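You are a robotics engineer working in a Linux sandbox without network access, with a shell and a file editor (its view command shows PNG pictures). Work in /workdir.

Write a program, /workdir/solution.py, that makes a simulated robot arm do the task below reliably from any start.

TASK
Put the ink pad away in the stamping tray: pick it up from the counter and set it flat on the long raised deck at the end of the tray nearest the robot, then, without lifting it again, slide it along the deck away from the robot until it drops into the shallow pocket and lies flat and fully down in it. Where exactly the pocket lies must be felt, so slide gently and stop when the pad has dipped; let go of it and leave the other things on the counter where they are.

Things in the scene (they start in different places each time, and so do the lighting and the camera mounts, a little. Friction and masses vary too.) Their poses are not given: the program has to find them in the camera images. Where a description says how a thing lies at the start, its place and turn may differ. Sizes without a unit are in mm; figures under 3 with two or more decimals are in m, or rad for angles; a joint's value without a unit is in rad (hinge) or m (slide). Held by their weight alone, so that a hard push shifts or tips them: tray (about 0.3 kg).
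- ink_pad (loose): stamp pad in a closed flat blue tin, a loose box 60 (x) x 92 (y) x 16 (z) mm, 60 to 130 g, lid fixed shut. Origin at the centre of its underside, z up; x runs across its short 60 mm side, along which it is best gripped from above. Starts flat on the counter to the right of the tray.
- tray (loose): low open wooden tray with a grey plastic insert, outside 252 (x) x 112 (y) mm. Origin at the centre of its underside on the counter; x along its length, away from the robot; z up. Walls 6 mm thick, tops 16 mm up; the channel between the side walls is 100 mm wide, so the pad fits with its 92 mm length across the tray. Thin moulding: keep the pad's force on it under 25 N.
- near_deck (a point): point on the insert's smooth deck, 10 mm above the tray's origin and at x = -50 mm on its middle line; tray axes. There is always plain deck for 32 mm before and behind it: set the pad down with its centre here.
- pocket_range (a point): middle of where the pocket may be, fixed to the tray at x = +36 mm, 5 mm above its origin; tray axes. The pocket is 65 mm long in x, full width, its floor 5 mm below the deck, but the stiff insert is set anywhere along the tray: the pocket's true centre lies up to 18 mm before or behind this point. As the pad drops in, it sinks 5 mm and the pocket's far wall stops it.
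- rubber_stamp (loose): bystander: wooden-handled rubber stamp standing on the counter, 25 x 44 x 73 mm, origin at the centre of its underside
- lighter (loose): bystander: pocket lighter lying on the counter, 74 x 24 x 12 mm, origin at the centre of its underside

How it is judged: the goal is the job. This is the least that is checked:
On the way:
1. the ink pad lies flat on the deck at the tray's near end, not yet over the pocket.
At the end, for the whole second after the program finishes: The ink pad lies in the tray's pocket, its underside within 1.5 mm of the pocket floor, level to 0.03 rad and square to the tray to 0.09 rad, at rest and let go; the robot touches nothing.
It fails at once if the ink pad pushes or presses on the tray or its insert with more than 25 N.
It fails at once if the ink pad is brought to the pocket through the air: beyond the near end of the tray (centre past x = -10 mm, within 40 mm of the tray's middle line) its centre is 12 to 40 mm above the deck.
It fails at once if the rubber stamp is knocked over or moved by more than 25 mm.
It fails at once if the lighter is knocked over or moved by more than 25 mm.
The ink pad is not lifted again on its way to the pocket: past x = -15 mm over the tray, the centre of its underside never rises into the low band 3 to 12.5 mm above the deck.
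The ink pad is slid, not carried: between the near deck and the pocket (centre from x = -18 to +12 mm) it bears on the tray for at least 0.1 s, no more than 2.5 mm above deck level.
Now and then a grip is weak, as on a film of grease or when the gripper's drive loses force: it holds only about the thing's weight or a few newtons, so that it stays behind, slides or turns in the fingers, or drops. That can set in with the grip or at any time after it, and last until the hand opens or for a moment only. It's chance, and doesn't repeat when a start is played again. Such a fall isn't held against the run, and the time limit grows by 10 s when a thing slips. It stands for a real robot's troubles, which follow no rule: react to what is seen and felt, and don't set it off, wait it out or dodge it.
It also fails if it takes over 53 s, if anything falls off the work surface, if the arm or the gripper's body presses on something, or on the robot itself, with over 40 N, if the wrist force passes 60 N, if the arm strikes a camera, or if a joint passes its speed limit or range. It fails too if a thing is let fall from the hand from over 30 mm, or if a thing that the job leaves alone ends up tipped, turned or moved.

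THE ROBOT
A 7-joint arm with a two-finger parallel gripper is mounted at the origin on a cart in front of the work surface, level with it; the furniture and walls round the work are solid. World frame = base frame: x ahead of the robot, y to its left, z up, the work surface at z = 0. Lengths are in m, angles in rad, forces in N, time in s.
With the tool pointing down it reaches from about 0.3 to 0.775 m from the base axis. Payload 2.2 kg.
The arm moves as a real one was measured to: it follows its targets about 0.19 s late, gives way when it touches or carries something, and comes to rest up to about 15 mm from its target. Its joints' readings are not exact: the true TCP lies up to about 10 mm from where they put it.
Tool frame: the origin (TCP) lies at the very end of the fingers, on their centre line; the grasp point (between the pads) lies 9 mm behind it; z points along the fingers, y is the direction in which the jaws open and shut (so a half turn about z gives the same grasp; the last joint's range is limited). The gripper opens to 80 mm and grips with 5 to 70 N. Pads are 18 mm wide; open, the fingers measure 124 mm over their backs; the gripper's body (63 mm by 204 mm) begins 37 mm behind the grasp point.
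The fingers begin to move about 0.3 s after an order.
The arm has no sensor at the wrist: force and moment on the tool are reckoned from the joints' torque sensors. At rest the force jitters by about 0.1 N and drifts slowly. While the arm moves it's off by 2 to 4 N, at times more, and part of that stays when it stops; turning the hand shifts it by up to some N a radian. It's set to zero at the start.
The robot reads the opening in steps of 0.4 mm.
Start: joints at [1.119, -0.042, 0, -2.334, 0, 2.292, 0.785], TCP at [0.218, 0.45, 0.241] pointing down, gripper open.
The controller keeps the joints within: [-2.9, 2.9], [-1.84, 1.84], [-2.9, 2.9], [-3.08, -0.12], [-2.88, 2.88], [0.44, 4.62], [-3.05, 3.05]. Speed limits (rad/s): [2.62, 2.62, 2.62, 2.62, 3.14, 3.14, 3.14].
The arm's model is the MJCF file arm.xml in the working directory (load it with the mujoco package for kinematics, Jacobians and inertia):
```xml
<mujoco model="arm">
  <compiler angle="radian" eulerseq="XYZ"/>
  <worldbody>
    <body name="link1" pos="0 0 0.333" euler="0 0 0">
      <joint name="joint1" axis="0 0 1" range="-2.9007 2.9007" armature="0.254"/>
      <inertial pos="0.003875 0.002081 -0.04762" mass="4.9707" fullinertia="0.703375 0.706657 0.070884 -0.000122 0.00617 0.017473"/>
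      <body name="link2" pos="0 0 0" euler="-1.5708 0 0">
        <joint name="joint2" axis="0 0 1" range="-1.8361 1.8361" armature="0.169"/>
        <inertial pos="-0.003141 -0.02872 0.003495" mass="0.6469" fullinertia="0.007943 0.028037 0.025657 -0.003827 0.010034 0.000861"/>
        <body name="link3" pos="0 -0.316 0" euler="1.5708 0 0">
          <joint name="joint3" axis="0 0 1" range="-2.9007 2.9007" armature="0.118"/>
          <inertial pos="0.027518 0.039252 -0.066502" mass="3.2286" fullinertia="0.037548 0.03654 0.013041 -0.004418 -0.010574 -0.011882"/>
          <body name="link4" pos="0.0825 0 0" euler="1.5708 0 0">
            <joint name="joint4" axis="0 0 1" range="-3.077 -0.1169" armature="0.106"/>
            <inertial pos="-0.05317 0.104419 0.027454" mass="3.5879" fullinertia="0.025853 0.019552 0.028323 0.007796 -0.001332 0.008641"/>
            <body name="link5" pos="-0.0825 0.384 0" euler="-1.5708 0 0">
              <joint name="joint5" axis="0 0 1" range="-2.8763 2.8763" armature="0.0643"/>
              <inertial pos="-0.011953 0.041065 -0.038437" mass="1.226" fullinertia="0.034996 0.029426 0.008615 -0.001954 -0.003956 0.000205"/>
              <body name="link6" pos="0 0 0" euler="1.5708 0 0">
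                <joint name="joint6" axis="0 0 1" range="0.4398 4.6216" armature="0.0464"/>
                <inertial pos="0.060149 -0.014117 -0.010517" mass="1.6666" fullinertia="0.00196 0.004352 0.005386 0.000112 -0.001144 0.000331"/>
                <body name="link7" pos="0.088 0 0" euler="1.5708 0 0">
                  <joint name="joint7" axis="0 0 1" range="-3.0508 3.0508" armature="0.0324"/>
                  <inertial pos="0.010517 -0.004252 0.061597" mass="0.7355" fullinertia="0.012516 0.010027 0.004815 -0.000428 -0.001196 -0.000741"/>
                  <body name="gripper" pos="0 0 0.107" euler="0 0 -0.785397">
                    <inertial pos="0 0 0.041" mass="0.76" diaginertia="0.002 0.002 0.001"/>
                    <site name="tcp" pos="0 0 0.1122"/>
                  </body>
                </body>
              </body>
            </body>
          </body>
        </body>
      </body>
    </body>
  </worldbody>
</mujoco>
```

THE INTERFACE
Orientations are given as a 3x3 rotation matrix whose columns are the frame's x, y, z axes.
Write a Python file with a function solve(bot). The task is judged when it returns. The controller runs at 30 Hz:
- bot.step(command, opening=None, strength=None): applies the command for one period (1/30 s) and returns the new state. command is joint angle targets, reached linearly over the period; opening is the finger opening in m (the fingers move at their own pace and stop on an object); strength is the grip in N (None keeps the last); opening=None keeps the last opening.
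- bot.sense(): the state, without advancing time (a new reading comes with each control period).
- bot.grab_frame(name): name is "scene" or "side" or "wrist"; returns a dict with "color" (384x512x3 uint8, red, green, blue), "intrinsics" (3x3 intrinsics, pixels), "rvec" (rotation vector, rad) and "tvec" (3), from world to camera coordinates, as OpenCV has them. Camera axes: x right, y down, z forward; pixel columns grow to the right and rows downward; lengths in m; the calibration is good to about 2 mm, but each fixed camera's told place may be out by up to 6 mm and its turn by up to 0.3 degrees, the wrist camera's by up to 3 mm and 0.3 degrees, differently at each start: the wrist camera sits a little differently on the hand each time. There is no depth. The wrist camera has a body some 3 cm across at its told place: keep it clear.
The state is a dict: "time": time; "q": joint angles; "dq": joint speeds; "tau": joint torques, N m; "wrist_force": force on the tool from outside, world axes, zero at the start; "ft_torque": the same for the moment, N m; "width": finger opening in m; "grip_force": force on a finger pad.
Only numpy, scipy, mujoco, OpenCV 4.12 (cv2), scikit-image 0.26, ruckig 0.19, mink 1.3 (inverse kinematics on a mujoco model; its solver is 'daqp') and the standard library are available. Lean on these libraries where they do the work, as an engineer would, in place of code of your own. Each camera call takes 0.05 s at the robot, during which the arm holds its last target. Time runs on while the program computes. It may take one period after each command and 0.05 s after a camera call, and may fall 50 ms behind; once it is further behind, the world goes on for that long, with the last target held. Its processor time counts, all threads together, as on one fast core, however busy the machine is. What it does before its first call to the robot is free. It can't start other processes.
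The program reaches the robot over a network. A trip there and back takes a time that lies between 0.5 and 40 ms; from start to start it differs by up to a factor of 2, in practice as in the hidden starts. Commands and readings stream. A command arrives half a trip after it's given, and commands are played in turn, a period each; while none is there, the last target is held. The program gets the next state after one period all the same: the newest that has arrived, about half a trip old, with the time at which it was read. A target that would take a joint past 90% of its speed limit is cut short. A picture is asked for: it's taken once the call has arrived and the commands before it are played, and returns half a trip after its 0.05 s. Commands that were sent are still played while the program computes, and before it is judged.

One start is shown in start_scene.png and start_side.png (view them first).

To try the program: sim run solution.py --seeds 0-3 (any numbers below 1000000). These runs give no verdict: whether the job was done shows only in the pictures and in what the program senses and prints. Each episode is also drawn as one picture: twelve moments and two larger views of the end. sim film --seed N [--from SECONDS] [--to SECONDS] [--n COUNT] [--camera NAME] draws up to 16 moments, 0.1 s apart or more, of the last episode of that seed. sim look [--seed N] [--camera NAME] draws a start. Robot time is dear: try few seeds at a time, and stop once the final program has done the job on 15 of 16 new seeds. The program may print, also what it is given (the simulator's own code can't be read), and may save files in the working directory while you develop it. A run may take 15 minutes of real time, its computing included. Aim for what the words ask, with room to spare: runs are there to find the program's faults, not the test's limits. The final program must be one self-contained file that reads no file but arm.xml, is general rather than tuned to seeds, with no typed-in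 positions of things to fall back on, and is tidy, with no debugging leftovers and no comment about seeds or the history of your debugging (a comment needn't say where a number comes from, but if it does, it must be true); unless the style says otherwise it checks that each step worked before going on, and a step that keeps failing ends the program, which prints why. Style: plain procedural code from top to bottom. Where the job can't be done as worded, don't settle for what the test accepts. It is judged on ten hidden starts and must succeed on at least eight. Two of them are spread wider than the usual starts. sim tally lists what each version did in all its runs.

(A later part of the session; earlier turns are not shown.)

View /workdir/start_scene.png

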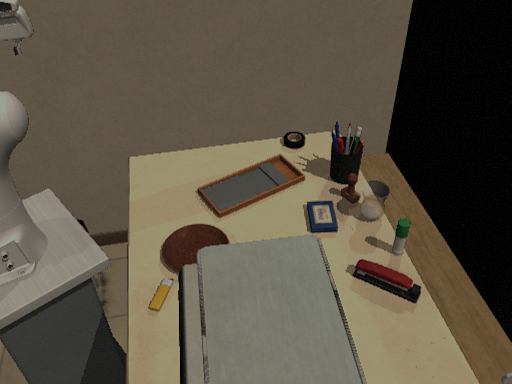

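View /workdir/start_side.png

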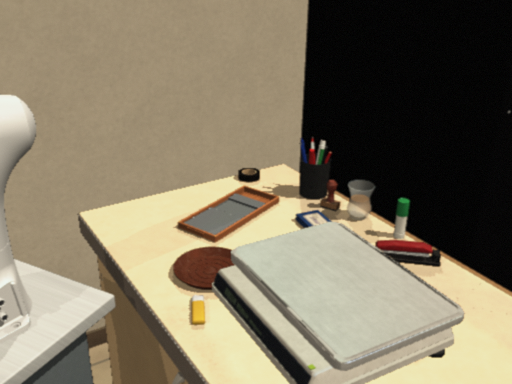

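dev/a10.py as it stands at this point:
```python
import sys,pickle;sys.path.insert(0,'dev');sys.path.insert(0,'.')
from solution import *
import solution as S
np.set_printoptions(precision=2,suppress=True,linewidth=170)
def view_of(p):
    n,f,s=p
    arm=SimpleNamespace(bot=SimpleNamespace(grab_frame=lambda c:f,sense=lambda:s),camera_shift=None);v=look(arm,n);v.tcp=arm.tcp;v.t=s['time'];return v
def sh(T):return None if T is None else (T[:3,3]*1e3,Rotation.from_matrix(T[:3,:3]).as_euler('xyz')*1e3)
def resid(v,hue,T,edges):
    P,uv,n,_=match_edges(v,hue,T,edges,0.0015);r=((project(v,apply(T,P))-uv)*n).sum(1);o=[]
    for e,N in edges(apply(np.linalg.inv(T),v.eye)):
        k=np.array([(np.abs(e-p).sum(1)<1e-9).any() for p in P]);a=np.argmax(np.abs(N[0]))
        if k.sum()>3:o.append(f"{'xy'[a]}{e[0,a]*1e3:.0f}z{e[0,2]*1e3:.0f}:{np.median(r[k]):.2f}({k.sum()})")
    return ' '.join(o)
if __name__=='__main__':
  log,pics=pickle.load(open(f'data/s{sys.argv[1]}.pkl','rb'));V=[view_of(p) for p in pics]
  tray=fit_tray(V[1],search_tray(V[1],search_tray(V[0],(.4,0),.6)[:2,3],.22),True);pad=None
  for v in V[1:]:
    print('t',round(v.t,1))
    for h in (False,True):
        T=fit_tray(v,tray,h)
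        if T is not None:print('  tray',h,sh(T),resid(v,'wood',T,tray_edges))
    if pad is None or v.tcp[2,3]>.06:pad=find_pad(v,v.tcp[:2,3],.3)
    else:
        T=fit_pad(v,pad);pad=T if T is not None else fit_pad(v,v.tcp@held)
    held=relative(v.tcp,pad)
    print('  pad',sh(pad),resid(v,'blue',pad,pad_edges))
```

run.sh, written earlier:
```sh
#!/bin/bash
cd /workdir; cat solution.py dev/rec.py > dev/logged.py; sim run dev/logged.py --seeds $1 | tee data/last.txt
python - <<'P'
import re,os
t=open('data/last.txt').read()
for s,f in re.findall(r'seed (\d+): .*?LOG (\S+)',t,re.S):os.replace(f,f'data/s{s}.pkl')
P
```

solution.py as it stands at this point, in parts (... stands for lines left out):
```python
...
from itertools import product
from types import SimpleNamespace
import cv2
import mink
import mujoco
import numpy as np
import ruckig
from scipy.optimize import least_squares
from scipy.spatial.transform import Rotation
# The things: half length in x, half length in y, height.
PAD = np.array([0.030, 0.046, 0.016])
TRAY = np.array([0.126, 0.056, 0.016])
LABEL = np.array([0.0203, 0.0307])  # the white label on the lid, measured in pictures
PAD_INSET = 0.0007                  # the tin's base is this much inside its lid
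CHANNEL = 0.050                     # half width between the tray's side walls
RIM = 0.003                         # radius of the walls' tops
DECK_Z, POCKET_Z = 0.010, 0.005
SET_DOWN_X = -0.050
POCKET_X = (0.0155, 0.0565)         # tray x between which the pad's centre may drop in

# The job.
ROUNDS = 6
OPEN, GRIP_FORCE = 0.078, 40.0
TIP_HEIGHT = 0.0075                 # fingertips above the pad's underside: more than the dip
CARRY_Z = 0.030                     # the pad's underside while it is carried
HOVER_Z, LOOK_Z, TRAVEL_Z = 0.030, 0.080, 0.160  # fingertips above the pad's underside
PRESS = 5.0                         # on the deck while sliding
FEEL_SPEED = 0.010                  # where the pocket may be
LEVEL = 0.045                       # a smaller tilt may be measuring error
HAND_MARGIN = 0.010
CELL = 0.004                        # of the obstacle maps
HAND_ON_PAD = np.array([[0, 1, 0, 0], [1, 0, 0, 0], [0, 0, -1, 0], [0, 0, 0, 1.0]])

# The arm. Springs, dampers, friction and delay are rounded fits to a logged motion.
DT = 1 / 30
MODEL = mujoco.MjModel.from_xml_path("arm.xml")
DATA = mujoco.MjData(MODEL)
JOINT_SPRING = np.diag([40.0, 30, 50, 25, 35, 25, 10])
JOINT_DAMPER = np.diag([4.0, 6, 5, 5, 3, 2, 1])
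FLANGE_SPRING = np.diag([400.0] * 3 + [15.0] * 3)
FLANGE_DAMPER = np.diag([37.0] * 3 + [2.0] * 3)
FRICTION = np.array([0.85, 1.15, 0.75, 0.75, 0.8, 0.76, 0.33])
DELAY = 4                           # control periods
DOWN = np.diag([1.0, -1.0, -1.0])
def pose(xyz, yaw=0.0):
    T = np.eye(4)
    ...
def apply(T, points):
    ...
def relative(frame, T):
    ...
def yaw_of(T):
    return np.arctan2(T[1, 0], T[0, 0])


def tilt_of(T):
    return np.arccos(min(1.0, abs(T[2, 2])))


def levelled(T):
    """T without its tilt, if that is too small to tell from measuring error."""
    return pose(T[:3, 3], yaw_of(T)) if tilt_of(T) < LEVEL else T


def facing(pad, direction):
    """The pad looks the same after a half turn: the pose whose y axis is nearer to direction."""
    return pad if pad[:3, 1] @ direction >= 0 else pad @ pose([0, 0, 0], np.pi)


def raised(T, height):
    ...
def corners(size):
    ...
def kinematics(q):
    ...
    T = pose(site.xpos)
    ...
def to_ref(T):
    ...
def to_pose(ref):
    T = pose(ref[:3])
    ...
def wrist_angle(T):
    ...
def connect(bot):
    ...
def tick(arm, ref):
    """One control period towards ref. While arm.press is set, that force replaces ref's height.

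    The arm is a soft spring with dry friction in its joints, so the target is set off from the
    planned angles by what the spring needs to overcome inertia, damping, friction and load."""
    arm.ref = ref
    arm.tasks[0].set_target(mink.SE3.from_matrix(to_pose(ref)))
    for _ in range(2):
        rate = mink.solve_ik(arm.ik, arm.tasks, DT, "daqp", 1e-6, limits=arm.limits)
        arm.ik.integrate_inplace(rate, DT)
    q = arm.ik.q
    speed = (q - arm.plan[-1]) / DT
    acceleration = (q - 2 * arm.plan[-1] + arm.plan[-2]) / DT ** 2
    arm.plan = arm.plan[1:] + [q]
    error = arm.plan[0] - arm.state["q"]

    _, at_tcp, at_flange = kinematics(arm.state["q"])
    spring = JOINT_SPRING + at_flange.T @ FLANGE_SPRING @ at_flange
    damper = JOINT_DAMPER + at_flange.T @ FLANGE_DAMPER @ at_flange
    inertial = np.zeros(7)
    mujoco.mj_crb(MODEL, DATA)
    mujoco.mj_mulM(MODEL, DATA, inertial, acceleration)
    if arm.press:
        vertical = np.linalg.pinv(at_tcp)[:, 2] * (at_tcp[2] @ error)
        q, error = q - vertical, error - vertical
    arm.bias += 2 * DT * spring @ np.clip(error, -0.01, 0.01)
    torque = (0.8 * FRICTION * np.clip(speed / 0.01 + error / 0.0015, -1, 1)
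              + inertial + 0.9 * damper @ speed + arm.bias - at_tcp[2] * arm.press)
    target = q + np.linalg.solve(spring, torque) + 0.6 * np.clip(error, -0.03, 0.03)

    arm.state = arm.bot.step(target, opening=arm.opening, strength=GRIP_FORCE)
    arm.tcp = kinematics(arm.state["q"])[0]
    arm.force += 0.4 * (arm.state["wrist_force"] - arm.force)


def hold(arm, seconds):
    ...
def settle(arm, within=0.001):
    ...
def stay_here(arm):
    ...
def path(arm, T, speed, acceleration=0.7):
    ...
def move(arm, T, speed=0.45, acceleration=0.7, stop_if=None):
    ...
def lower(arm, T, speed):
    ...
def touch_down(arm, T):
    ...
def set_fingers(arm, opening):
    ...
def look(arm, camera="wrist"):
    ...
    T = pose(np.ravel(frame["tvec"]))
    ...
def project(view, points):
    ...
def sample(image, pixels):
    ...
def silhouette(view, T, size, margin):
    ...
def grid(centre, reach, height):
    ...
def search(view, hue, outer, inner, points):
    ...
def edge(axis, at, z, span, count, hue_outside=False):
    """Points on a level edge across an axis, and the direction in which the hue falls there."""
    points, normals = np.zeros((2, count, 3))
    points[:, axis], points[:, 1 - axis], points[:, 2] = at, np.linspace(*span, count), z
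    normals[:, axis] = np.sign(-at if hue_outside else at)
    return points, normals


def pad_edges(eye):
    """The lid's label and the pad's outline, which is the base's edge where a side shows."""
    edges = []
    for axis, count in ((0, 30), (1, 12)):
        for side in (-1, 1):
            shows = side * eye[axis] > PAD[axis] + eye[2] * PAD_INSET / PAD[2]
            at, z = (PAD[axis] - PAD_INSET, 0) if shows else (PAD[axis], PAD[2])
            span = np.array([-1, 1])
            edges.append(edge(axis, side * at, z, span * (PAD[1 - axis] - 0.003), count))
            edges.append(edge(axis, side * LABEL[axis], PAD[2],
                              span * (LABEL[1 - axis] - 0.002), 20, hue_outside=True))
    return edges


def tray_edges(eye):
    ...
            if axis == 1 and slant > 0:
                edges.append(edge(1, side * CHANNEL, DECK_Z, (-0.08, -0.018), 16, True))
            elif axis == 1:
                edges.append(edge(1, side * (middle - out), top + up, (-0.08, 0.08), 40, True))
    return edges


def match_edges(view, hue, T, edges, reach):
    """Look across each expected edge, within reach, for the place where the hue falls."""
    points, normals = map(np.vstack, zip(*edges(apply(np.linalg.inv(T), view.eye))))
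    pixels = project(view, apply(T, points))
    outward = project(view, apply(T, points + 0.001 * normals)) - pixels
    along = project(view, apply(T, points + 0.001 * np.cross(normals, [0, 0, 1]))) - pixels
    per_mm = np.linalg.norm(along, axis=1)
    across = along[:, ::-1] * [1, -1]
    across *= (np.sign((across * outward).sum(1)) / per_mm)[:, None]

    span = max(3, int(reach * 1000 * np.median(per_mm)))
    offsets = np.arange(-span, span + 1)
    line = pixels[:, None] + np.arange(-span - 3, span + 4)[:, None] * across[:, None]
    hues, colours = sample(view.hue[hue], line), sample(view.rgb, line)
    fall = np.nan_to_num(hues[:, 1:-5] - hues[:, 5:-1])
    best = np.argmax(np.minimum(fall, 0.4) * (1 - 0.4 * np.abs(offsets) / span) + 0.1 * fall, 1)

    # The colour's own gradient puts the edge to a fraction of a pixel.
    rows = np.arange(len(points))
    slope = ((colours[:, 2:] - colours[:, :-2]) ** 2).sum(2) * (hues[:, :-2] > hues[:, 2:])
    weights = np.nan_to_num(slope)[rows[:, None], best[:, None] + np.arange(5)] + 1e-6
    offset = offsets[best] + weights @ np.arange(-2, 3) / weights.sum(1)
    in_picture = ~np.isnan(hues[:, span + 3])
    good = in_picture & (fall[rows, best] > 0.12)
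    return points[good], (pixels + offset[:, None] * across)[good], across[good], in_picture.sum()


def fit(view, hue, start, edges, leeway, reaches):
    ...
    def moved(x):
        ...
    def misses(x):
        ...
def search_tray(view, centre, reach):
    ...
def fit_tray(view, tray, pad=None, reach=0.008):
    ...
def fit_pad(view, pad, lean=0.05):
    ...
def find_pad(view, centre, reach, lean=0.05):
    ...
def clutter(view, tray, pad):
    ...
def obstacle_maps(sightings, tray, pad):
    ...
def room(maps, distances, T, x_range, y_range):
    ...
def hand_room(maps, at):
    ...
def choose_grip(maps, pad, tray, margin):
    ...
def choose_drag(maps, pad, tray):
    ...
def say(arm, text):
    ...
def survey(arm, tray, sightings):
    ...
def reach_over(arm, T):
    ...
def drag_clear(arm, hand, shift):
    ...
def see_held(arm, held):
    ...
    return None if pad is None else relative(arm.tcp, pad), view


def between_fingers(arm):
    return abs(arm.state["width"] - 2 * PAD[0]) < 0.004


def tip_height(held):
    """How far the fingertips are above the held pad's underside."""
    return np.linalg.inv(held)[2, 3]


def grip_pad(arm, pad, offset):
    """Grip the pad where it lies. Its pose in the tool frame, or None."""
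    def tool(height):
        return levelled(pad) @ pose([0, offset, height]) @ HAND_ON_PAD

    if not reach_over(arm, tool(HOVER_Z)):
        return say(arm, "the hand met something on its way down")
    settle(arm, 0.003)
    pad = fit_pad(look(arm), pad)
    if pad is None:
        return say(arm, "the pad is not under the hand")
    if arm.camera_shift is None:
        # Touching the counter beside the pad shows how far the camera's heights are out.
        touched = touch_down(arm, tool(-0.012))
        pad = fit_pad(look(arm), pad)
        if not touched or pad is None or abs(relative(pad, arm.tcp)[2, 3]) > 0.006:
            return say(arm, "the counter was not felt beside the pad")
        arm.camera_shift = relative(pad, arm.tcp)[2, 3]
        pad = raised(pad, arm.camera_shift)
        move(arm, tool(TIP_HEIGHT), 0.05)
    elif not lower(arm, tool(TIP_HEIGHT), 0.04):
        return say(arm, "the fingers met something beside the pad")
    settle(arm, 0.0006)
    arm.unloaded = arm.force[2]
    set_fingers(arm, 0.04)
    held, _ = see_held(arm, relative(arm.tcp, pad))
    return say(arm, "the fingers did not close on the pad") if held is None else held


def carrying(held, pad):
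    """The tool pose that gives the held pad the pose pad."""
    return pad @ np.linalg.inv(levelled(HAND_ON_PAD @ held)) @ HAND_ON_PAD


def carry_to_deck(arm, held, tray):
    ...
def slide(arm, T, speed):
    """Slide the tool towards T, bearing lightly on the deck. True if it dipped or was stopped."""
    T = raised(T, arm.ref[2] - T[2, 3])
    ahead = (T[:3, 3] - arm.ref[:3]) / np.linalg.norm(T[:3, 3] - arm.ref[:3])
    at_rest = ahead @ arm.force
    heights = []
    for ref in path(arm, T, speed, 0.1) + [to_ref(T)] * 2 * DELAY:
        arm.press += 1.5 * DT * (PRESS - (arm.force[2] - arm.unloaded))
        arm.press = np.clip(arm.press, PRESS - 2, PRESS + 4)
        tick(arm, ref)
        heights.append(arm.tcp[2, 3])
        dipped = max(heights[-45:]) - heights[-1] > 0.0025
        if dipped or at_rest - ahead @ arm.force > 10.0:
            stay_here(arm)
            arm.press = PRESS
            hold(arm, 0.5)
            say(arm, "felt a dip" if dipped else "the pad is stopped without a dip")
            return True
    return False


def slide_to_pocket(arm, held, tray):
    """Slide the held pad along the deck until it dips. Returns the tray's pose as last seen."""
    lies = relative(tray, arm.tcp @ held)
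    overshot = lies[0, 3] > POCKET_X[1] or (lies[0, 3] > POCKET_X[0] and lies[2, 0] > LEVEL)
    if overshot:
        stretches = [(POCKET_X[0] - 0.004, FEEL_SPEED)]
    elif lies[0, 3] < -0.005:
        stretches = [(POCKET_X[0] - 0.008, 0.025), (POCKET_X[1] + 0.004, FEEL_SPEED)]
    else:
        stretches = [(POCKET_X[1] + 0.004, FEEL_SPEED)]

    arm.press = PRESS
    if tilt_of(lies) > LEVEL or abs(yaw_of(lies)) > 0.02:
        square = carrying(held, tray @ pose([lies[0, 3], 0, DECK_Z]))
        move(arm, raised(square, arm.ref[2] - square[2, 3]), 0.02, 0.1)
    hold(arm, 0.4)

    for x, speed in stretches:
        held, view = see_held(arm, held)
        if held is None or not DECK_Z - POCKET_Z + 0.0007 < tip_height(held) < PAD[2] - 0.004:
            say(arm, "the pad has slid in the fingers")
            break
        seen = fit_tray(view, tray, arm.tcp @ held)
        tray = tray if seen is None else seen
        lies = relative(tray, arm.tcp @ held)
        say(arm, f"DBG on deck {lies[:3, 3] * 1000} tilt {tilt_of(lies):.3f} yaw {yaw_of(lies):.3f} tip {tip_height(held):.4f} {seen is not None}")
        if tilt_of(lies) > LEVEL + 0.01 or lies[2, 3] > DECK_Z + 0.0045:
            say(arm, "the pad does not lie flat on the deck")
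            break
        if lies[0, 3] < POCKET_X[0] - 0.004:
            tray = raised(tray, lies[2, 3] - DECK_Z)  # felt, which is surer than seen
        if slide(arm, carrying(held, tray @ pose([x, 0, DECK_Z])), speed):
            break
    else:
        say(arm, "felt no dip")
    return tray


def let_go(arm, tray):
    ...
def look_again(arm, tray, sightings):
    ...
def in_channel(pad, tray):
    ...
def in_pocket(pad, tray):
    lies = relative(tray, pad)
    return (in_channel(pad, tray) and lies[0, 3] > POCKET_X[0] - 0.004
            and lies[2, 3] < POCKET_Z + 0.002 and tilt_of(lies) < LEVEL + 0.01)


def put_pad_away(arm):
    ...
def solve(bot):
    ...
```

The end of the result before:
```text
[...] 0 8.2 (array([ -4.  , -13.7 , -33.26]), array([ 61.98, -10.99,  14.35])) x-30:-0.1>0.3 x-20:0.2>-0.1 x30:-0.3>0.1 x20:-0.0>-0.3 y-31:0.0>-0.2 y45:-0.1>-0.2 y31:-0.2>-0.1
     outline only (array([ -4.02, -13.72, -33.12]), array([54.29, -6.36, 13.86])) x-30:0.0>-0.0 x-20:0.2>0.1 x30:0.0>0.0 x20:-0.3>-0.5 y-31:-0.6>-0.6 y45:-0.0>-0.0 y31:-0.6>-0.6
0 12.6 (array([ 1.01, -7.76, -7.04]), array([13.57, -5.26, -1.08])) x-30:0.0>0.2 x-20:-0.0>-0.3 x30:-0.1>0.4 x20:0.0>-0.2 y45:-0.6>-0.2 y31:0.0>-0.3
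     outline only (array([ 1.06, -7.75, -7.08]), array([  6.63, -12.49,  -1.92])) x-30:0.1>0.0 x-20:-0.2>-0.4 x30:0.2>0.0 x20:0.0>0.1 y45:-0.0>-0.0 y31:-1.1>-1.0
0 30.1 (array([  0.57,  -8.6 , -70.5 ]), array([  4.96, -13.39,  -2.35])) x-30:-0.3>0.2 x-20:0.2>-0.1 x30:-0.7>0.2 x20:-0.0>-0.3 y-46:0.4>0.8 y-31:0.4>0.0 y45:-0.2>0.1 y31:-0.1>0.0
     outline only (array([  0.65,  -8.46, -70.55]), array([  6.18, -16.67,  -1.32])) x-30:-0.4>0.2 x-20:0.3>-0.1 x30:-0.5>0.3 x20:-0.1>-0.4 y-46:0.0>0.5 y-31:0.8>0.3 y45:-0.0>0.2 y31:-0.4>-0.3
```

```bash
cd /workdir; cat > dev/a15.py <<'E'
import sys;sys.path.insert(0,'dev')
from a10 import *
# relative lid pose between the touch picture and later in-hand pictures, from tracked lid features
for sd,tref in (('21',18.5),('12',18.9),('0',10.5)):
  log,pics=pickle.load(open(f'data/s{sd}.pkl','rb'));V=[view_of(p) for p in pics];ref=None
  for v in V[2:]:
    if v.tcp[2,3]>.06:pad=find_pad(v,v.tcp[:2,3],.3)
    else:
        T=fit_pad(v,pose(pad[:3,3],yaw_of(pad)));pad=T if T is not None else fit_pad(v,v.tcp@held)
    pad=facing(pad,v.tcp[:3,0]);held=relative(v.tcp,pad)
    x=np.arange(-290,291,2)*1e-4;y=np.arange(-50,440,2)*1e-4;G=np.dstack([*np.meshgrid(x,y),np.full((len(y),len(x)),.016)])
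    im=cv2.GaussianBlur(v.hue['blue'],(0,0),1.5)
    if abs(v.t-tref)<.1:
        pad0=fit(v,'blue',pose(pad[:3,3],yaw_of(pad)),lambda e:pad_edges(e)[::2],[.01,.01,.01,1e-6,1e-6,.1],(.004,.002,.002));ref=sample(im,project(v,apply(pad0,G)));print(sd,'ref',sh(pad0),v.tcp[2,3]);continue
    if ref is None:continue
    def mv(x):
        s=pose(x[:3]*1e-3);s[:3,:3]=cv2.Rodrigues(x[3:]*.02)[0];return pad@s
    r=least_squares(lambda x:np.nan_to_num(sample(im,project(v,apply(mv(x-1),G)))-ref).ravel(),np.ones(6),diff_step=.05,loss='soft_l1',f_scale=.05)
    T=mv(r.x-1);print('  ',round(v.t,1),sh(T),'inhand',sh(HAND_ON_PAD@relative(v.tcp,T)))
E
python dev/a15.py
```

```text
21 ref (array([ 522.36, -332.89,    4.08]), array([ -0.  ,  -0.  , -69.26])) 0.003758470431062977
   20.8 (array([ 522.35, -333.01,    4.39]), array([  0.27,  23.17, -75.26])) inhand (array([-0.1 , -0.51, -6.66]), array([ 19.7 , -37.5 ,  -2.22]))
   21.8 (array([ 521.23, -333.33,   34.21]), array([ -1.41,  25.71, -76.77])) inhand (array([-0.16, -0.48, -6.86]), array([ 19.87, -37.56,  -2.34]))
   24.1 (array([ 400.99, -193.23,   36.19]), array([  19.07,  -37.58, -255.38])) inhand (array([-0.15, -0.7 , -6.61]), array([ 19.38, -37.36,  -1.94]))
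   25.6 (array([427.67, -81.87,  35.56]), array([  19.64,  -38.02, -249.04])) inhand (array([-0.09, -0.7 , -6.58]), array([ 19.71, -37.6 ,  -2.5 ]))
   27.8 (array([429.02, -81.56,  14.34]), array([  12.4 ,  -36.24, -247.04])) inhand (array([-0.12, -0.62, -6.53]), array([ 12.4 , -35.95,  -1.55]))
   30.9 (array([485.02, -95.13,  14.78]), array([  10.07,  -36.52, -248.65])) inhand (array([-0.15, -0.65, -6.56]), array([ 10.25, -36.22,  -1.64]))
   36.6 (array([ 516.33, -104.98,    7.87]), array([  10.63,   -9.31, -249.58])) inhand (array([  0.95,  -1.29, -72.31]), array([10.73, -7.97, -0.76]))
12 ref (array([ 623.09, -221.87,    5.51]), array([  -0. ,   -0. , -428.4])) 0.004542749473317384
   21.1 (array([ 623.03, -221.97,    5.52]), array([   0.49,    0.5 , -428.99])) inhand (array([-0.37,  0.25, -6.18]), array([-0.09,  1.28, -0.06]))
   22.1 (array([ 622.33, -221.64,   35.49]), array([   0.2 ,    2.13, -428.81])) inhand (array([-0.36,  0.24, -6.19]), array([-0.26,  1.15, -0.02]))
   24.6 (array([ 446.89, -181.58,   36.66]), array([   0.8 ,    0.69, -210.23])) inhand (array([-0.3 ,  0.29, -6.02]), array([ 0.58,  0.72, -0.19]))
   26.1 (array([470.33, -69.79,  36.04]), array([   1.08,    1.11, -200.08])) inhand (array([-0.34,  0.12, -6.09]), array([ 0.85,  1.34, -0.2 ]))
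   28.4 (array([472.16, -69.62,  14.04]), array([   7.25,   -0.55, -199.11])) inhand (array([-0.33,  0.34, -6.08]), array([7.03, 0.69, 0.14]))
   31.5 (array([528.12, -80.3 ,  14.41]), array([   5.3 ,    0.74, -200.96])) inhand (array([-0.35,  0.32, -6.09]), array([ 5.15,  0.78, -0.06]))
   36.2 (array([550.57, -86.92,   9.22]), array([   3.22,    0.95, -203.74])) inhand (array([ -0.27,  -0.51, -70.1 ]), array([ 3.26,  2.07, -2.43]))
0 ref (array([ 479.88, -335.  ,    4.46]), array([    0.  ,    -0.  , -2211.18])) 0.004000435749421438
   12.6 (array([ 479.65, -335.65,    4.51]), array([    1.62,     1.41, -2211.5 ])) inhand (array([ 0.93, -7.75, -6.81]), array([ 0.58,  1.52, -5.18]))
   16.2 (array([ 484.2 , -319.91,   32.92]), array([   1.5 ,   -0.84, -311.6 ])) inhand (array([ 0.83, -7.74, -6.84]), array([ 1.52, -0.78, -5.19]))
   17.7 (array([ 516.35, -214.25,   33.3 ]), array([   2.42,   -0.85, -304.67])) inhand (array([ 0.83, -7.91, -6.83]), array([ 2.32, -0.55, -4.54]))
   20.3 (array([ 521.05, -204.97,   14.36]), array([ -15.96,    0.07, -285.5 ])) inhand (array([ 0.84, -7.85, -6.7 ]), array([-16.05,   0.47,  -3.77]))
   30.1 (array([ 614.52, -232.86,   10.13]), array([ -27.43,    8.19, -292.13])) inhand (array([  0.23,  -9.  , -70.12]), array([-27.51,   9.96,  -7.07]))
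```

```bash
cd /workdir; cat > dev/a16.py <<'E'
import sys;sys.path.insert(0,'dev')
from a10 import *
# joint calibration of the pad's and the tray's edge models over many views
padobs=[];trayobs=[]
def label(P,edges_list):
    return np.array([[i for i,(e,N) in enumerate(edges_list) if (np.abs(e-p).sum(1)<1e-9).any()][0] for p in P])
for sd in ('21','12','0'):
  log,pics=pickle.load(open(f'data/s{sd}.pkl','rb'));V=[view_of(p) for p in pics]
  tray=fit_tray(V[1],search_tray(V[1],search_tray(V[0],(.4,0),.6)[:2,3],.22))
  for v in V[2:]:
    if v.tcp[2,3]>.06:pad=find_pad(v,v.tcp[:2,3],.3)
    else:
        T=fit_pad(v,pose(pad[:3,3],yaw_of(pad)));pad=T if T is not None else fit_pad(v,v.tcp@held)
    pad=facing(pad,v.tcp[:3,0]);held=relative(v.tcp,pad)
    P,uv,n,_=match_edges(v,'blue',pad,pad_edges,.002)
    if v.tcp[2,3]<.2:padobs.append((sd,v,pad,P,uv,n))
    T=fit_tray(v,tray,pad,.016)
    if T is not None:
        tray=T;P,uv,n,_=match_edges(v,'wood',T,tray_edges,.002);trayobs.append((sd,v,T,P,uv,n))
def mv(T,x):
    s=pose(x[:3]*1e-3);s[:3,:3]=cv2.Rodrigues(x[3:]*.01)[0];return T@s
def padpts(P,eye,g,flip):
    r,inset,lx,ly,ox,oy=g*1e-3;Q=P.copy()
    for a in (0,1):
        s=np.sign(P[:,a]);top=(np.abs(np.abs(P[:,a])-PAD[a])<1e-9);base=(np.abs(np.abs(P[:,a])-PAD[a]+PAD_INSET)<1e-9)&(P[:,2]==0);lab=np.abs(np.abs(P[:,a])-LABEL[a])<1e-9
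        sl=np.arctan2(PAD[a]-s*eye[a],eye[2]-PAD[2])
        Q[top,a]=(s*(PAD[a]-r+r*np.cos(sl)))[top];Q[top,2]=(PAD[2]-r+r*np.sin(sl))[top]
        Q[base,a]=(s*(PAD[a]-inset))[base];Q[lab,a]=(s*(lx,ly)[a]+flip*(ox,oy)[a])[lab]
    return Q
def res(x):
    return np.concatenate([((project(v,apply(mv(T,x[6+6*i:12+6*i]),padpts(P,apply(np.linalg.inv(T),v.eye),x[:6],-1 if sd=='21' else 1)))-uv)*n).sum(1) for i,(sd,v,T,P,uv,n) in enumerate(padobs)])
r=least_squares(res,np.r_[0,.7,20.3,30.7,0,0,np.zeros(6*len(padobs))],loss='cauchy',f_scale=.4,max_nfev=40);print('r,inset,lx,ly,ox,oy',r.x[:6],np.median(np.abs(r.fun)))
for i,(sd,v,T,*_) in enumerate(padobs):T=mv(T,r.x[6+6*i:12+6*i]);print(sd,round(v.t,1),sh(T),'tcpz',round(v.tcp[2,3]*1e3,1),sh(HAND_ON_PAD@relative(v.tcp,T))[1])
E
OMP_NUM_THREADS=1 python dev/a16.py
```

```text
r,inset,lx,ly,ox,oy [ 1.66  1.31 19.98 30.11 -0.23  0.01] 0.0861474173326708
21 13.4 (array([ 522.23, -334.66,    6.59]), array([-18.79,   2.17, -76.58])) tcpz 159.6 [-18.49   2.27 702.41]
21 16.3 (array([ 522.27, -332.45,    5.6 ]), array([-10.3 ,  -4.47, -71.7 ])) tcpz 34.2 [-10.58  -4.46   9.21]
21 18.5 (array([ 522.35, -332.03,    5.56]), array([-14.04,   0.6 , -71.17])) tcpz 3.8 [-14.     1.26   0.95]
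21 20.8 (array([ 522.88, -332.35,    5.66]), array([-15.51,  -3.65, -70.99])) tcpz 11.0 [  3.69 -64.4    1.54]
21 21.8 (array([ 521.74, -332.69,   35.46]), array([-17.91,   0.34, -72.99])) tcpz 41.0 [  3.16 -63.01   0.91]
21 24.1 (array([ 401.51, -192.66,   37.5 ]), array([   3.14,  -62.54, -252.1 ])) tcpz 42.8 [  3.46 -62.33   1.34]
21 25.6 (array([428.22, -81.25,  36.89]), array([   5.43,  -64.71, -245.2 ])) tcpz 42.1 [  5.5  -64.29   1.34]
21 27.8 (array([429.58, -80.97,  15.66]), array([  -2.73,  -63.05, -243.04])) tcpz 20.9 [ -2.73 -62.76   2.45]
21 30.9 (array([485.58, -94.52,  16.09]), array([  -4.08,  -63.27, -244.31])) tcpz 21.3 [ -3.9  -62.96   2.7 ]
21 36.6 (array([ 516.71, -104.25,   10.23]), array([  -1.65,  -21.67, -247.8 ])) tcpz 80.2 [ -1.55 -20.33   1.01]
12 13.8 (array([ 621.05, -222.57,   11.09]), array([  33.26,   25.01, -421.71])) tcpz 160.2 [  32.51   24.97 -737.99]
12 16.7 (array([ 623.33, -221.68,    6.93]), array([  -9.6 ,  -12.18, -429.36])) tcpz 36.5 [-10.11 -12.46  -6.33]
12 18.9 (array([ 623.4 , -221.13,    6.86]), array([ -14.21,   -6.82, -429.56])) tcpz 4.5 [-14.77  -6.19  -1.84]
12 21.1 (array([ 623.41, -221.27,    6.88]), array([ -12.87,   -9.99, -428.56])) tcpz 11.7 [-13.45  -9.21   0.38]
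12 22.1 (array([ 622.72, -220.94,   36.85]), array([ -13.15,   -8.79, -428.19])) tcpz 41.7 [-13.61  -9.77   0.6 ]
12 24.6 (array([ 447.12, -180.85,   38.01]), array([ -13.33,  -10.51, -209.62])) tcpz 42.7 [-13.56 -10.49   0.42]
12 26.1 (array([470.57, -69.01,  37.44]), array([ -12.14,  -11.77, -198.74])) tcpz 42.1 [-12.37 -11.53   1.15]
12 28.4 (array([472.38, -68.78,  15.45]), array([  -4.26,  -12.15, -198.22])) tcpz 20.1 [ -4.47 -10.91   1.04]
12 31.5 (array([528.34, -79.48,  15.82]), array([  -6.97,  -10.9 , -199.97])) tcpz 20.5 [ -7.12 -10.87   0.93]
12 36.2 (array([550.9 , -86.02,  11.44]), array([  -2.81,  -13.78, -201.16])) tcpz 79.3 [ -2.76 -12.67   0.16]
0 8.2 (array([ 480.58, -336.4 ,    5.55]), array([   11.15,   -11.44, -2209.58])) tcpz 36.7 [57.01 -9.59 14.07]
0 10.5 (array([ 480.81, -335.76,    5.42]), array([    8.19,    -7.78, -2208.75])) tcpz 4.0 [21.4  -7.12  5.59]
0 12.6 (array([ 480.5 , -336.35,    5.55]), array([    8.93,    -9.68, -2208.31])) tcpz 11.3 [ 7.89 -9.57 -1.99]
0 16.2 (array([ 484.59, -318.88,   33.91]), array([   9.5 ,  -10.38, -308.54])) tcpz 39.8 [  9.53 -10.32  -2.12]
0 17.7 (array([ 516.77, -213.18,   34.29]), array([  11.23,  -12.65, -301.24])) tcpz 40.1 [ 11.13 -12.35  -1.12]
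0 20.3 (array([ 521.43, -203.91,   15.38]), array([  -8.51,  -11.85, -283.25])) tcpz 21.1 [ -8.6  -11.44  -1.52]
0 30.1 (array([ 615.13, -231.7 ,   11.6 ]), array([  -7.31,  -11.32, -288.34])) tcpz 80.3 [-7.37 -9.55 -3.28]
```

```bash
cd /workdir; python - <<'E'
s=open('solution.py').read()
def rep(a,b):
    global s
    assert s.count(a)==1,(s.count(a),a);s=s.replace(a,b)
def between(a,b,new):
    global s
    i=s.index(a);j=s.index(b,i);s=s[:i]+new+s[j:]
between("def pad_edges","def match_edges",'''def outline(size, rounding, inset, eye, counts):
    """A box's outline seen from eye: its foot where a side shows, else its rounded upper edge."""
    edges = []
    for axis, side in product((0, 1), (-1, 1)):
        middle, top = size[axis] - rounding, size[2] - rounding
        slant = np.arctan2(middle - side * eye[axis], eye[2] - top)
        at, z = middle + rounding * np.cos(slant), top + rounding * np.sin(slant)
        if size[axis] - inset > at + z * np.tan(slant):
            at, z = size[axis] - inset, 0
        span = np.array([-1, 1]) * (size[1 - axis] - 0.004)
        edges.append(edge(axis, side * at, z, span, counts[axis]))
    return edges


def pad_edges(eye):
    """The pad's outline and the ends of its label."""
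    label = [edge(1, side * LABEL[1], PAD[2], (-0.018, 0.018), 24, hue_outside=True)
             for side in (-1, 1)]
    return outline(PAD, LID_ROUNDING, BASE_INSET, eye, (40, 16)) + label


def tray_edges(eye):
    """The tray's outline and the lines between its side walls and the insert."""
    edges = outline(TRAY, WALL_ROUNDING, 0.0, eye, (24, 50))
    for side in (-1, 1):
        if side * eye[1] > CHANNEL + WALL_ROUNDING:
            z, span, count = TRAY[2] - WALL_ROUNDING, (-0.08, 0.08), 40
        else:
            z, span, count = DECK_Z, (-0.08, -0.018), 16
        edges.append(edge(1, side * CHANNEL, z, span, count, hue_outside=True))
    return edges


''')
between("LABEL = ","DECK_Z, POCKET_Z",'''LABEL = np.array([0.020, 0.0303])   # this and the next line are measured in pictures
LID_ROUNDING, BASE_INSET, WALL_ROUNDING = 0.001, 0.001, 0.003
CHANNEL = 0.050                     # half width between the tray's side walls
''')
open('solution.py','w').write(s)
E
cat > dev/a17.py <<'E'
import sys;sys.path.insert(0,'dev')
from a10 import *
D={sd:[view_of(p) for p in pickle.load(open(f'data/s{sd}.pkl','rb'))[1]] for sd in ('21','12','0')}
for S.LID_ROUNDING,S.BASE_INSET,S.LABEL[1] in ((.001,.001,.0303),(.0005,.0008,.0305),(.0008,.0007,.0304)):
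 print(S.LID_ROUNDING)
 for sd,V in D.items():
  o=[]
  for v in V[2:]:
    if v.tcp[2,3]>.06:pad=find_pad(v,v.tcp[:2,3],.3)
    else:
        T=fit_pad(v,pose(pad[:3,3],yaw_of(pad)));pad=T if T is not None else fit_pad(v,v.tcp@held)
    pad=facing(pad,v.tcp[:3,0]);held=relative(v.tcp,pad);a,b=sh(pad)
    o.append(f'{a[2]:.1f}({b[0]:.0f},{b[1]:.0f})')
  print('  ',sd,*o);print('       ',resid(v,'blue',pad,pad_edges),'|',resid(V[-2],'blue',fit_pad(V[-2],V[-2].tcp@raised(held,-.063)),pad_edges))
E
OMP_NUM_THREADS=1 python dev/a17.py
```

```text
0.001
Traceback (most recent call last):
  File "/workdir/dev/a17.py", line 12, in <module>
    pad=facing(pad,v.tcp[:3,0]);held=relative(v.tcp,pad);a,b=sh(pad)
  File "/workdir/solution.py", line 88, in facing
    return pad if pad[:3, 1] @ direction >= 0 else pad @ pose([0, 0, 0], np.pi)
                  ~~~^^^^^^^
TypeError: 'NoneType' object is not subscriptable
```

```bash
cd /workdir; cat > dev/a17.py <<'E'
import sys;sys.path.insert(0,'dev')
from a10 import *
D={sd:[view_of(p) for p in pickle.load(open(f'data/s{sd}.pkl','rb'))[1]] for sd in ('21','12','0')}
for S.LID_ROUNDING,S.BASE_INSET,S.LABEL[1] in ((.001,.001,.0303),(.0005,.0008,.0305),(.0008,.0007,.0304)):
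 print(S.LID_ROUNDING)
 for sd,V in D.items():
  o=[];rs=[]
  for v in V[2:]:
    if v.tcp[2,3]>.06:T=find_pad(v,v.tcp[:2,3],.3)
    else:T=fit_pad(v,pose(pad[:3,3],yaw_of(pad)) if len(o)<2 or held[2,3]>.012 or abs(held[2,3])<.004 else v.tcp@held)
    if T is None:o.append(f'FAIL{v.t:.1f}');continue
    pad=facing(T,v.tcp[:3,0]);held=relative(v.tcp,pad);a,b=sh(pad)
    o.append(f'{a[2]:.1f}({b[0]:.0f},{b[1]:.0f})');rs.append(resid(v,'blue',pad,pad_edges))
  print('  ',sd,*o);print('       ',rs[-1],'|',rs[-2])
E
OMP_NUM_THREADS=1 python dev/a17.py
```

```text
0.001
   21 5.5(-25,6) 5.0(-15,17) 5.0(-9,-8) 5.0(-13,-4) 5.0(-13,-7) 34.8(-16,-3) 36.9(5,-68) 36.3(6,-69) 15.1(-2,-69) 15.5(-4,-69) 9.6(2,-25)
        x-30z15:-0.97(40) x30z15:-0.18(40) y-46z16:0.47(16) y45z0:0.30(16) y-30z16:0.08(24) y30z16:0.09(24) | x-30z15:-0.10(29) x30z15:0.01(27) y45z0:-0.01(16) y30z16:-0.01(24)
   12 6.8(-34,-3) 8.4(35,-38) 6.3(-7,-16) 6.4(-14,-6) 6.3(-12,-11) 36.3(-13,-10) 37.4(-12,-12) 36.9(-12,-13) 14.9(-5,-13) 15.3(-8,-12) 10.7(1,-16)
        x-30z15:-0.07(40) x30z15:-0.10(40) y-46z16:0.51(16) y45z0:0.41(16) y-30z16:0.15(24) y30z16:0.14(24) | x-30z15:0.01(29) x30z15:0.02(28) y45z0:-0.01(16) y30z16:-0.01(24)
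   0 7.9(31,0) 4.9(12,-12) 4.9(8,-7) 5.0(9,-11) 33.4(9,-10) 33.8(12,-14) 14.8(-8,-13) 10.9(-3,-12)
        x-30z15:-0.03(40) x30z15:-0.04(40) y-46z16:0.72(16) y45z0:0.15(16) y-30z16:0.16(24) y30z16:0.02(24) | x-30z15:-0.01(26) x30z15:-0.02(25) y45z0:0.06(16) y30z16:0.02(24)
0.0005
   21 4.6(-19,14) 4.0(-9,32) 4.5(-6,-10) 4.6(-10,-2) 4.5(-9,-9) 34.3(-11,-4) 36.4(9,-68) 35.9(9,-70) 14.6(2,-69) 15.0(0,-70) 8.9(6,-27)
        x-30z16:-0.61(40) x30z16:-0.19(40) y-46z16:0.33(16) y45z0:0.29(16) y-30z16:0.06(24) y30z16:0.08(24) | x-30z16:0.01(29) x30z16:0.02(27) y45z0:-0.07(16) y30z16:-0.05(24)
   12 5.8(-26,-5) 7.0(36,-37) 5.8(-4,-17) 6.0(-12,-5) 5.9(-10,-11) 35.9(-10,-10) 37.1(-11,-10) 36.5(-9,-13) 14.5(-3,-13) 14.9(-5,-12) 10.2(5,-17)
        x-30z16:-0.12(40) x30z16:-0.11(40) y-46z16:0.46(16) y45z0:0.45(16) y-30z16:0.06(24) y30z16:0.12(24) | x-30z16:0.02(29) x30z16:0.00(28) y45z0:-0.11(16) y30z16:-0.06(24)
   0 6.0(38,1) 4.5(14,-12) 4.5(12,-7) 4.6(12,-10) 33.0(12,-10) 33.3(15,-15) 14.4(-5,-14) 10.3(1,-14)
        x-30z16:-0.09(40) x30z16:-0.06(40) y-46z16:0.65(16) y45z0:0.16(16) y-30z16:0.14(24) y30z16:0.01(24) | x-30z16:0.01(26) x30z16:0.00(25) y45z0:-0.04(16) y30z16:-0.03(24)
0.0008
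   21 4.9(-30,14) 4.2(-18,35) 4.7(-8,-13) 4.8(-17,-5) 4.9(-18,-8) 34.7(-21,-4) 36.7(0,-70) 36.2(2,-70) 15.0(-7,-69) 15.4(-8,-70) 9.1(2,-27)
        x-30z15:-0.88(40) x30z15:-0.19(40) y-46z16:0.40(16) y45z0:0.54(16) y-30z16:0.04(24) y30z16:0.11(24) | x-30z15:-0.10(29) x30z16:-0.05(27) y45z0:0.15(16) y30z16:0.11(24)
   12 6.1(-38,-5) 7.2(26,-33) 5.9(-7,-21) 6.3(-19,-8) 6.2(-17,-14) 36.2(-17,-12) 37.3(-17,-13) 36.8(-16,-15) 14.8(-10,-15) 15.2(-12,-14) 10.5(3,-16)
        x-30z15:-0.11(40) x30z15:-0.11(40) y-46z16:0.49(16) y45z0:0.84(16) y-30z16:0.06(24) y30z16:0.14(24) | x-30z15:-0.08(29) x30z16:-0.05(28) y45z0:0.13(16) y30z16:0.10(24)
   0 6.2(22,-2) 4.7(13,-14) 4.8(2,-9) 4.9(4,-12) 33.3(4,-11) 33.6(7,-16) 14.8(-14,-14) 10.5(-2,-16)
        x-30z15:-0.08(40) x30z15:-0.08(40) y-46z16:0.71(16) y45z0:0.31(16) y-30z16:0.10(24) y30z16:0.09(24) | x-30z15:-0.10(26) x30z16:0.01(25) y45z0:0.23(16) y30z16:0.09(24)
```

```bash
cd /workdir; python - <<'E'
s=open('solution.py').read()
def rep(a,b):
    global s
    assert s.count(a)==1,(s.count(a),a);s=s.replace(a,b)
def between(a,b,new):
    global s
    i=s.index(a);j=s.index(b,i);s=s[:i]+new+s[j:]
rep("0.020, 0.0303","0.020, 0.0305");rep("= 0.001, 0.001, 0.003","= 0.0005, 0.0008, 0.003")
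rep("PRESS = 5.0 ","PRESS = 3.5 ");rep("PRESS - 2, PRESS + 4","PRESS - 1, PRESS + 4")
rep("LEVEL = 0.045                       # a smaller tilt may be measuring error","LEVEL = 0.05                        # a pad that tilts less counts as lying flat")
between("def levelled","def facing",'''def levelled(T, doubt):
    """T without its tilt, if that is too small to tell from measuring error."""
    return pose(T[:3, 3], yaw_of(T)) if tilt_of(T) < doubt else T


''')
rep("levelled(pad) @","levelled(pad, 0.07) @");rep("levelled(HAND_ON_PAD @ held)","levelled(HAND_ON_PAD @ held, 0.03)")
rep("tilt_of(lies) > LEVEL + 0.01 or","tilt_of(lies) > LEVEL or");rep("tilt_of(lies) < LEVEL + 0.01)","tilt_of(lies) < LEVEL)")
rep("if tilt_of(lies) > LEVEL or abs(yaw_of(lies)) > 0.02:","if tilt_of(lies) > 0.03 or abs(yaw_of(lies)) > 0.02:")
rep("(at_tcp[2] @ error)","max(at_tcp[2] @ error, -0.001)")
rep('''While arm.press is set, that force replaces ref's height.
''','''While arm.press is set, the tool bears down with that force
    and is free to sink below ref.
''')
between("def tip_height","def grip_pad",'''def tip_height(held):
    """How far the lowest corner of the fingertips is above the held pad's underside."""
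    return apply(np.linalg.inv(held), corners([0.009, 0.035, 0.0]))[:, 2].min()


''')
rep("not DECK_Z - POCKET_Z + 0.0007 < tip_height(held) < PAD[2] - 0.004","not 0.0045 < tip_height(held) < 0.012")
rep('''    if arm.camera_shift is None:
        # Touching''','''    move(arm, tool(PAD[2] + 0.007), 0.08)
    settle(arm, 0.002)
    if arm.camera_shift is None:
        # Touching''')
rep("HOVER_Z, LOOK_Z, TRAVEL_Z = 0.030,","HOVER_Z, LOOK_Z, TRAVEL_Z = 0.036,")
open('solution.py','w').write(s)
E
cat >> dev/rec.py <<'E'
    L=[l for l in b.log if l[2][3] and l[1]['grip_force']>0 and l[1]['width']>.05]
    if L:print('raw peak Fz while sliding %.1f'%max(l[1]['wrist_force'][2] for l in L))
E
dev/run.sh 1-6
```

```text
seed 1: ran (37.08 s, 0.29 s of it while the program computed)
  peaks (forces smoothed over 0.04 s; joint_speed as a share of its limit): {'wrist_N': 9.46, 'joint_speed': 0.53}
  printed:
      4.5 s  no room for the hand: drawing the pad clear of its neighbours
     13.9 s  DBG lies [ -72.58540974 -108.79144446   -1.59325038] tilt 0.041 yaw -0.341
     13.9 s  picking up the pad DBG 0.0
     20.9 s  DBG held [2.26990704 0.02942276 7.2248952 ] tilt 0.013 shift -0.0006 0.06006 39.999931901693344
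     27.9 s  DBG on deck [-50.19181844  -0.51008608   8.09580946] tilt 0.011 yaw 0.000 tip 0.0070 True
     30.9 s  DBG on deck [ 6.98998953  1.34408746 10.46117159] tilt 0.013 yaw 0.001 tip 0.0070 True
     33.7 s  felt a dip
     35.7 s  DBG lies [28.39304551  2.50716992  5.76145611] tilt 0.014 yaw 0.005
     35.7 s  done: the pad lies in the pocket
    LOG data/r103988.pkl
    raw peak Fz while sliding 15.0
seed 2: ran (29.33 s, 0.17 s of it while the program computed)
  peaks (forces smoothed over 0.04 s; joint_speed as a share of its limit): {'wrist_N': 7.44, 'joint_speed': 0.48}
  printed:
      4.3 s  picking up the pad DBG 0.0
     11.6 s  DBG held [-0.20720187  0.17194741  7.11647932] tilt 0.021 shift 0.0009 0.06006 40.00074349343777
     19.2 s  DBG on deck [-49.51914742  -0.15659155  11.79987899] tilt 0.021 yaw 0.000 tip 0.0062 True
     22.2 s  DBG on deck [ 7.26197297  1.00312784 10.4813625 ] tilt 0.018 yaw -0.003 tip 0.0062 True
     26.2 s  felt a dip
     28.0 s  DBG lies [38.48681735  1.03550616  4.68231757] tilt 0.030 yaw 0.005
     28.0 s  done: the pad lies in the pocket
    LOG data/r133049.pkl
    raw peak Fz while sliding 19.2
seed 3: ran (28.15 s, 0.24 s of it while the program computed)
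  peaks (forces smoothed over 0.04 s; joint_speed as a share of its limit): {'wrist_N': 8.85, 'joint_speed': 0.49}
  printed:
      4.3 s  picking up the pad DBG 0.0
     11.9 s  DBG held [-0.04214412  0.21018191  7.33980814] tilt 0.018 shift -0.0006 0.06006 40.00022046267986
     19.7 s  DBG on deck [-49.68319693  -0.51125826  10.96321779] tilt 0.016 yaw -0.001 tip 0.0066 True
     22.8 s  DBG on deck [ 7.02707611  0.87891791 10.42059661] tilt 0.016 yaw 0.002 tip 0.0066 True
     24.9 s  felt a dip
     26.8 s  DBG lies [20.92350973  1.55676024  4.789592  ] tilt 0.016 yaw 0.001
     26.8 s  done: the pad lies in the pocket
    LOG data/r319613.pkl
    raw peak Fz while sliding 14.1
seed 4: ran (6.07 s, 0.41 s of it while the program computed)
  peaks (forces smoothed over 0.04 s; joint_speed as a share of its limit): {'wrist_N': 1.45, 'joint_speed': 0.46}
  printed:
      4.6 s  gave up: there is no room to take hold of the pad
    LOG data/r300182.pkl
seed 5: ran (5.79 s, 0.27 s of it while the program computed)
  peaks (forces smoothed over 0.04 s; joint_speed as a share of its limit): {'wrist_N': 1.32, 'joint_speed': 0.46}
  printed:
      4.4 s  gave up: there is no room to take hold of the pad
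    LOG data/r724638.pkl
seed 6: ran (31.54 s, 0.21 s of it while the program computed)
  peaks (forces smoothed over 0.04 s; joint_speed as a share of its limit): {'wrist_N': 6.79, 'joint_speed': 0.47}
  printed:
      4.5 s  picking up the pad DBG 0.0
     12.1 s  DBG held [-0.75683896 -0.19631315  7.10205698] tilt 0.017 shift -0.0017 0.06006 40.00449165701866
     19.9 s  DBG on deck [-49.79837449  -0.44973034   7.15827666] tilt 0.009 yaw 0.002 tip 0.0114 True
     23.0 s  DBG on deck [ 7.02164688  1.64425668 10.33186058] tilt 0.000 yaw 0.001 tip 0.0115 True
     28.2 s  felt a dip
     30.2 s  DBG lies [52.54913507  1.88032854  5.86546427] tilt 0.012 yaw -0.000
     30.2 s  done: the pad lies in the pocket
    LOG data/r564288.pkl
    raw peak Fz while sliding 11.5
seed 1 drawn, picture: /workdir/pics/film_17_1.png
seed 2 drawn, picture: /workdir/pics/film_17_2.png
seed 3 drawn, picture: /workdir/pics/film_17_3.png
seed 4 drawn, picture: /workdir/pics/film_17_4.png
seed 5 drawn, picture: /workdir/pics/film_17_5.png
seed 6 drawn, picture: /workdir/pics/film_17_6.png
6 run
```

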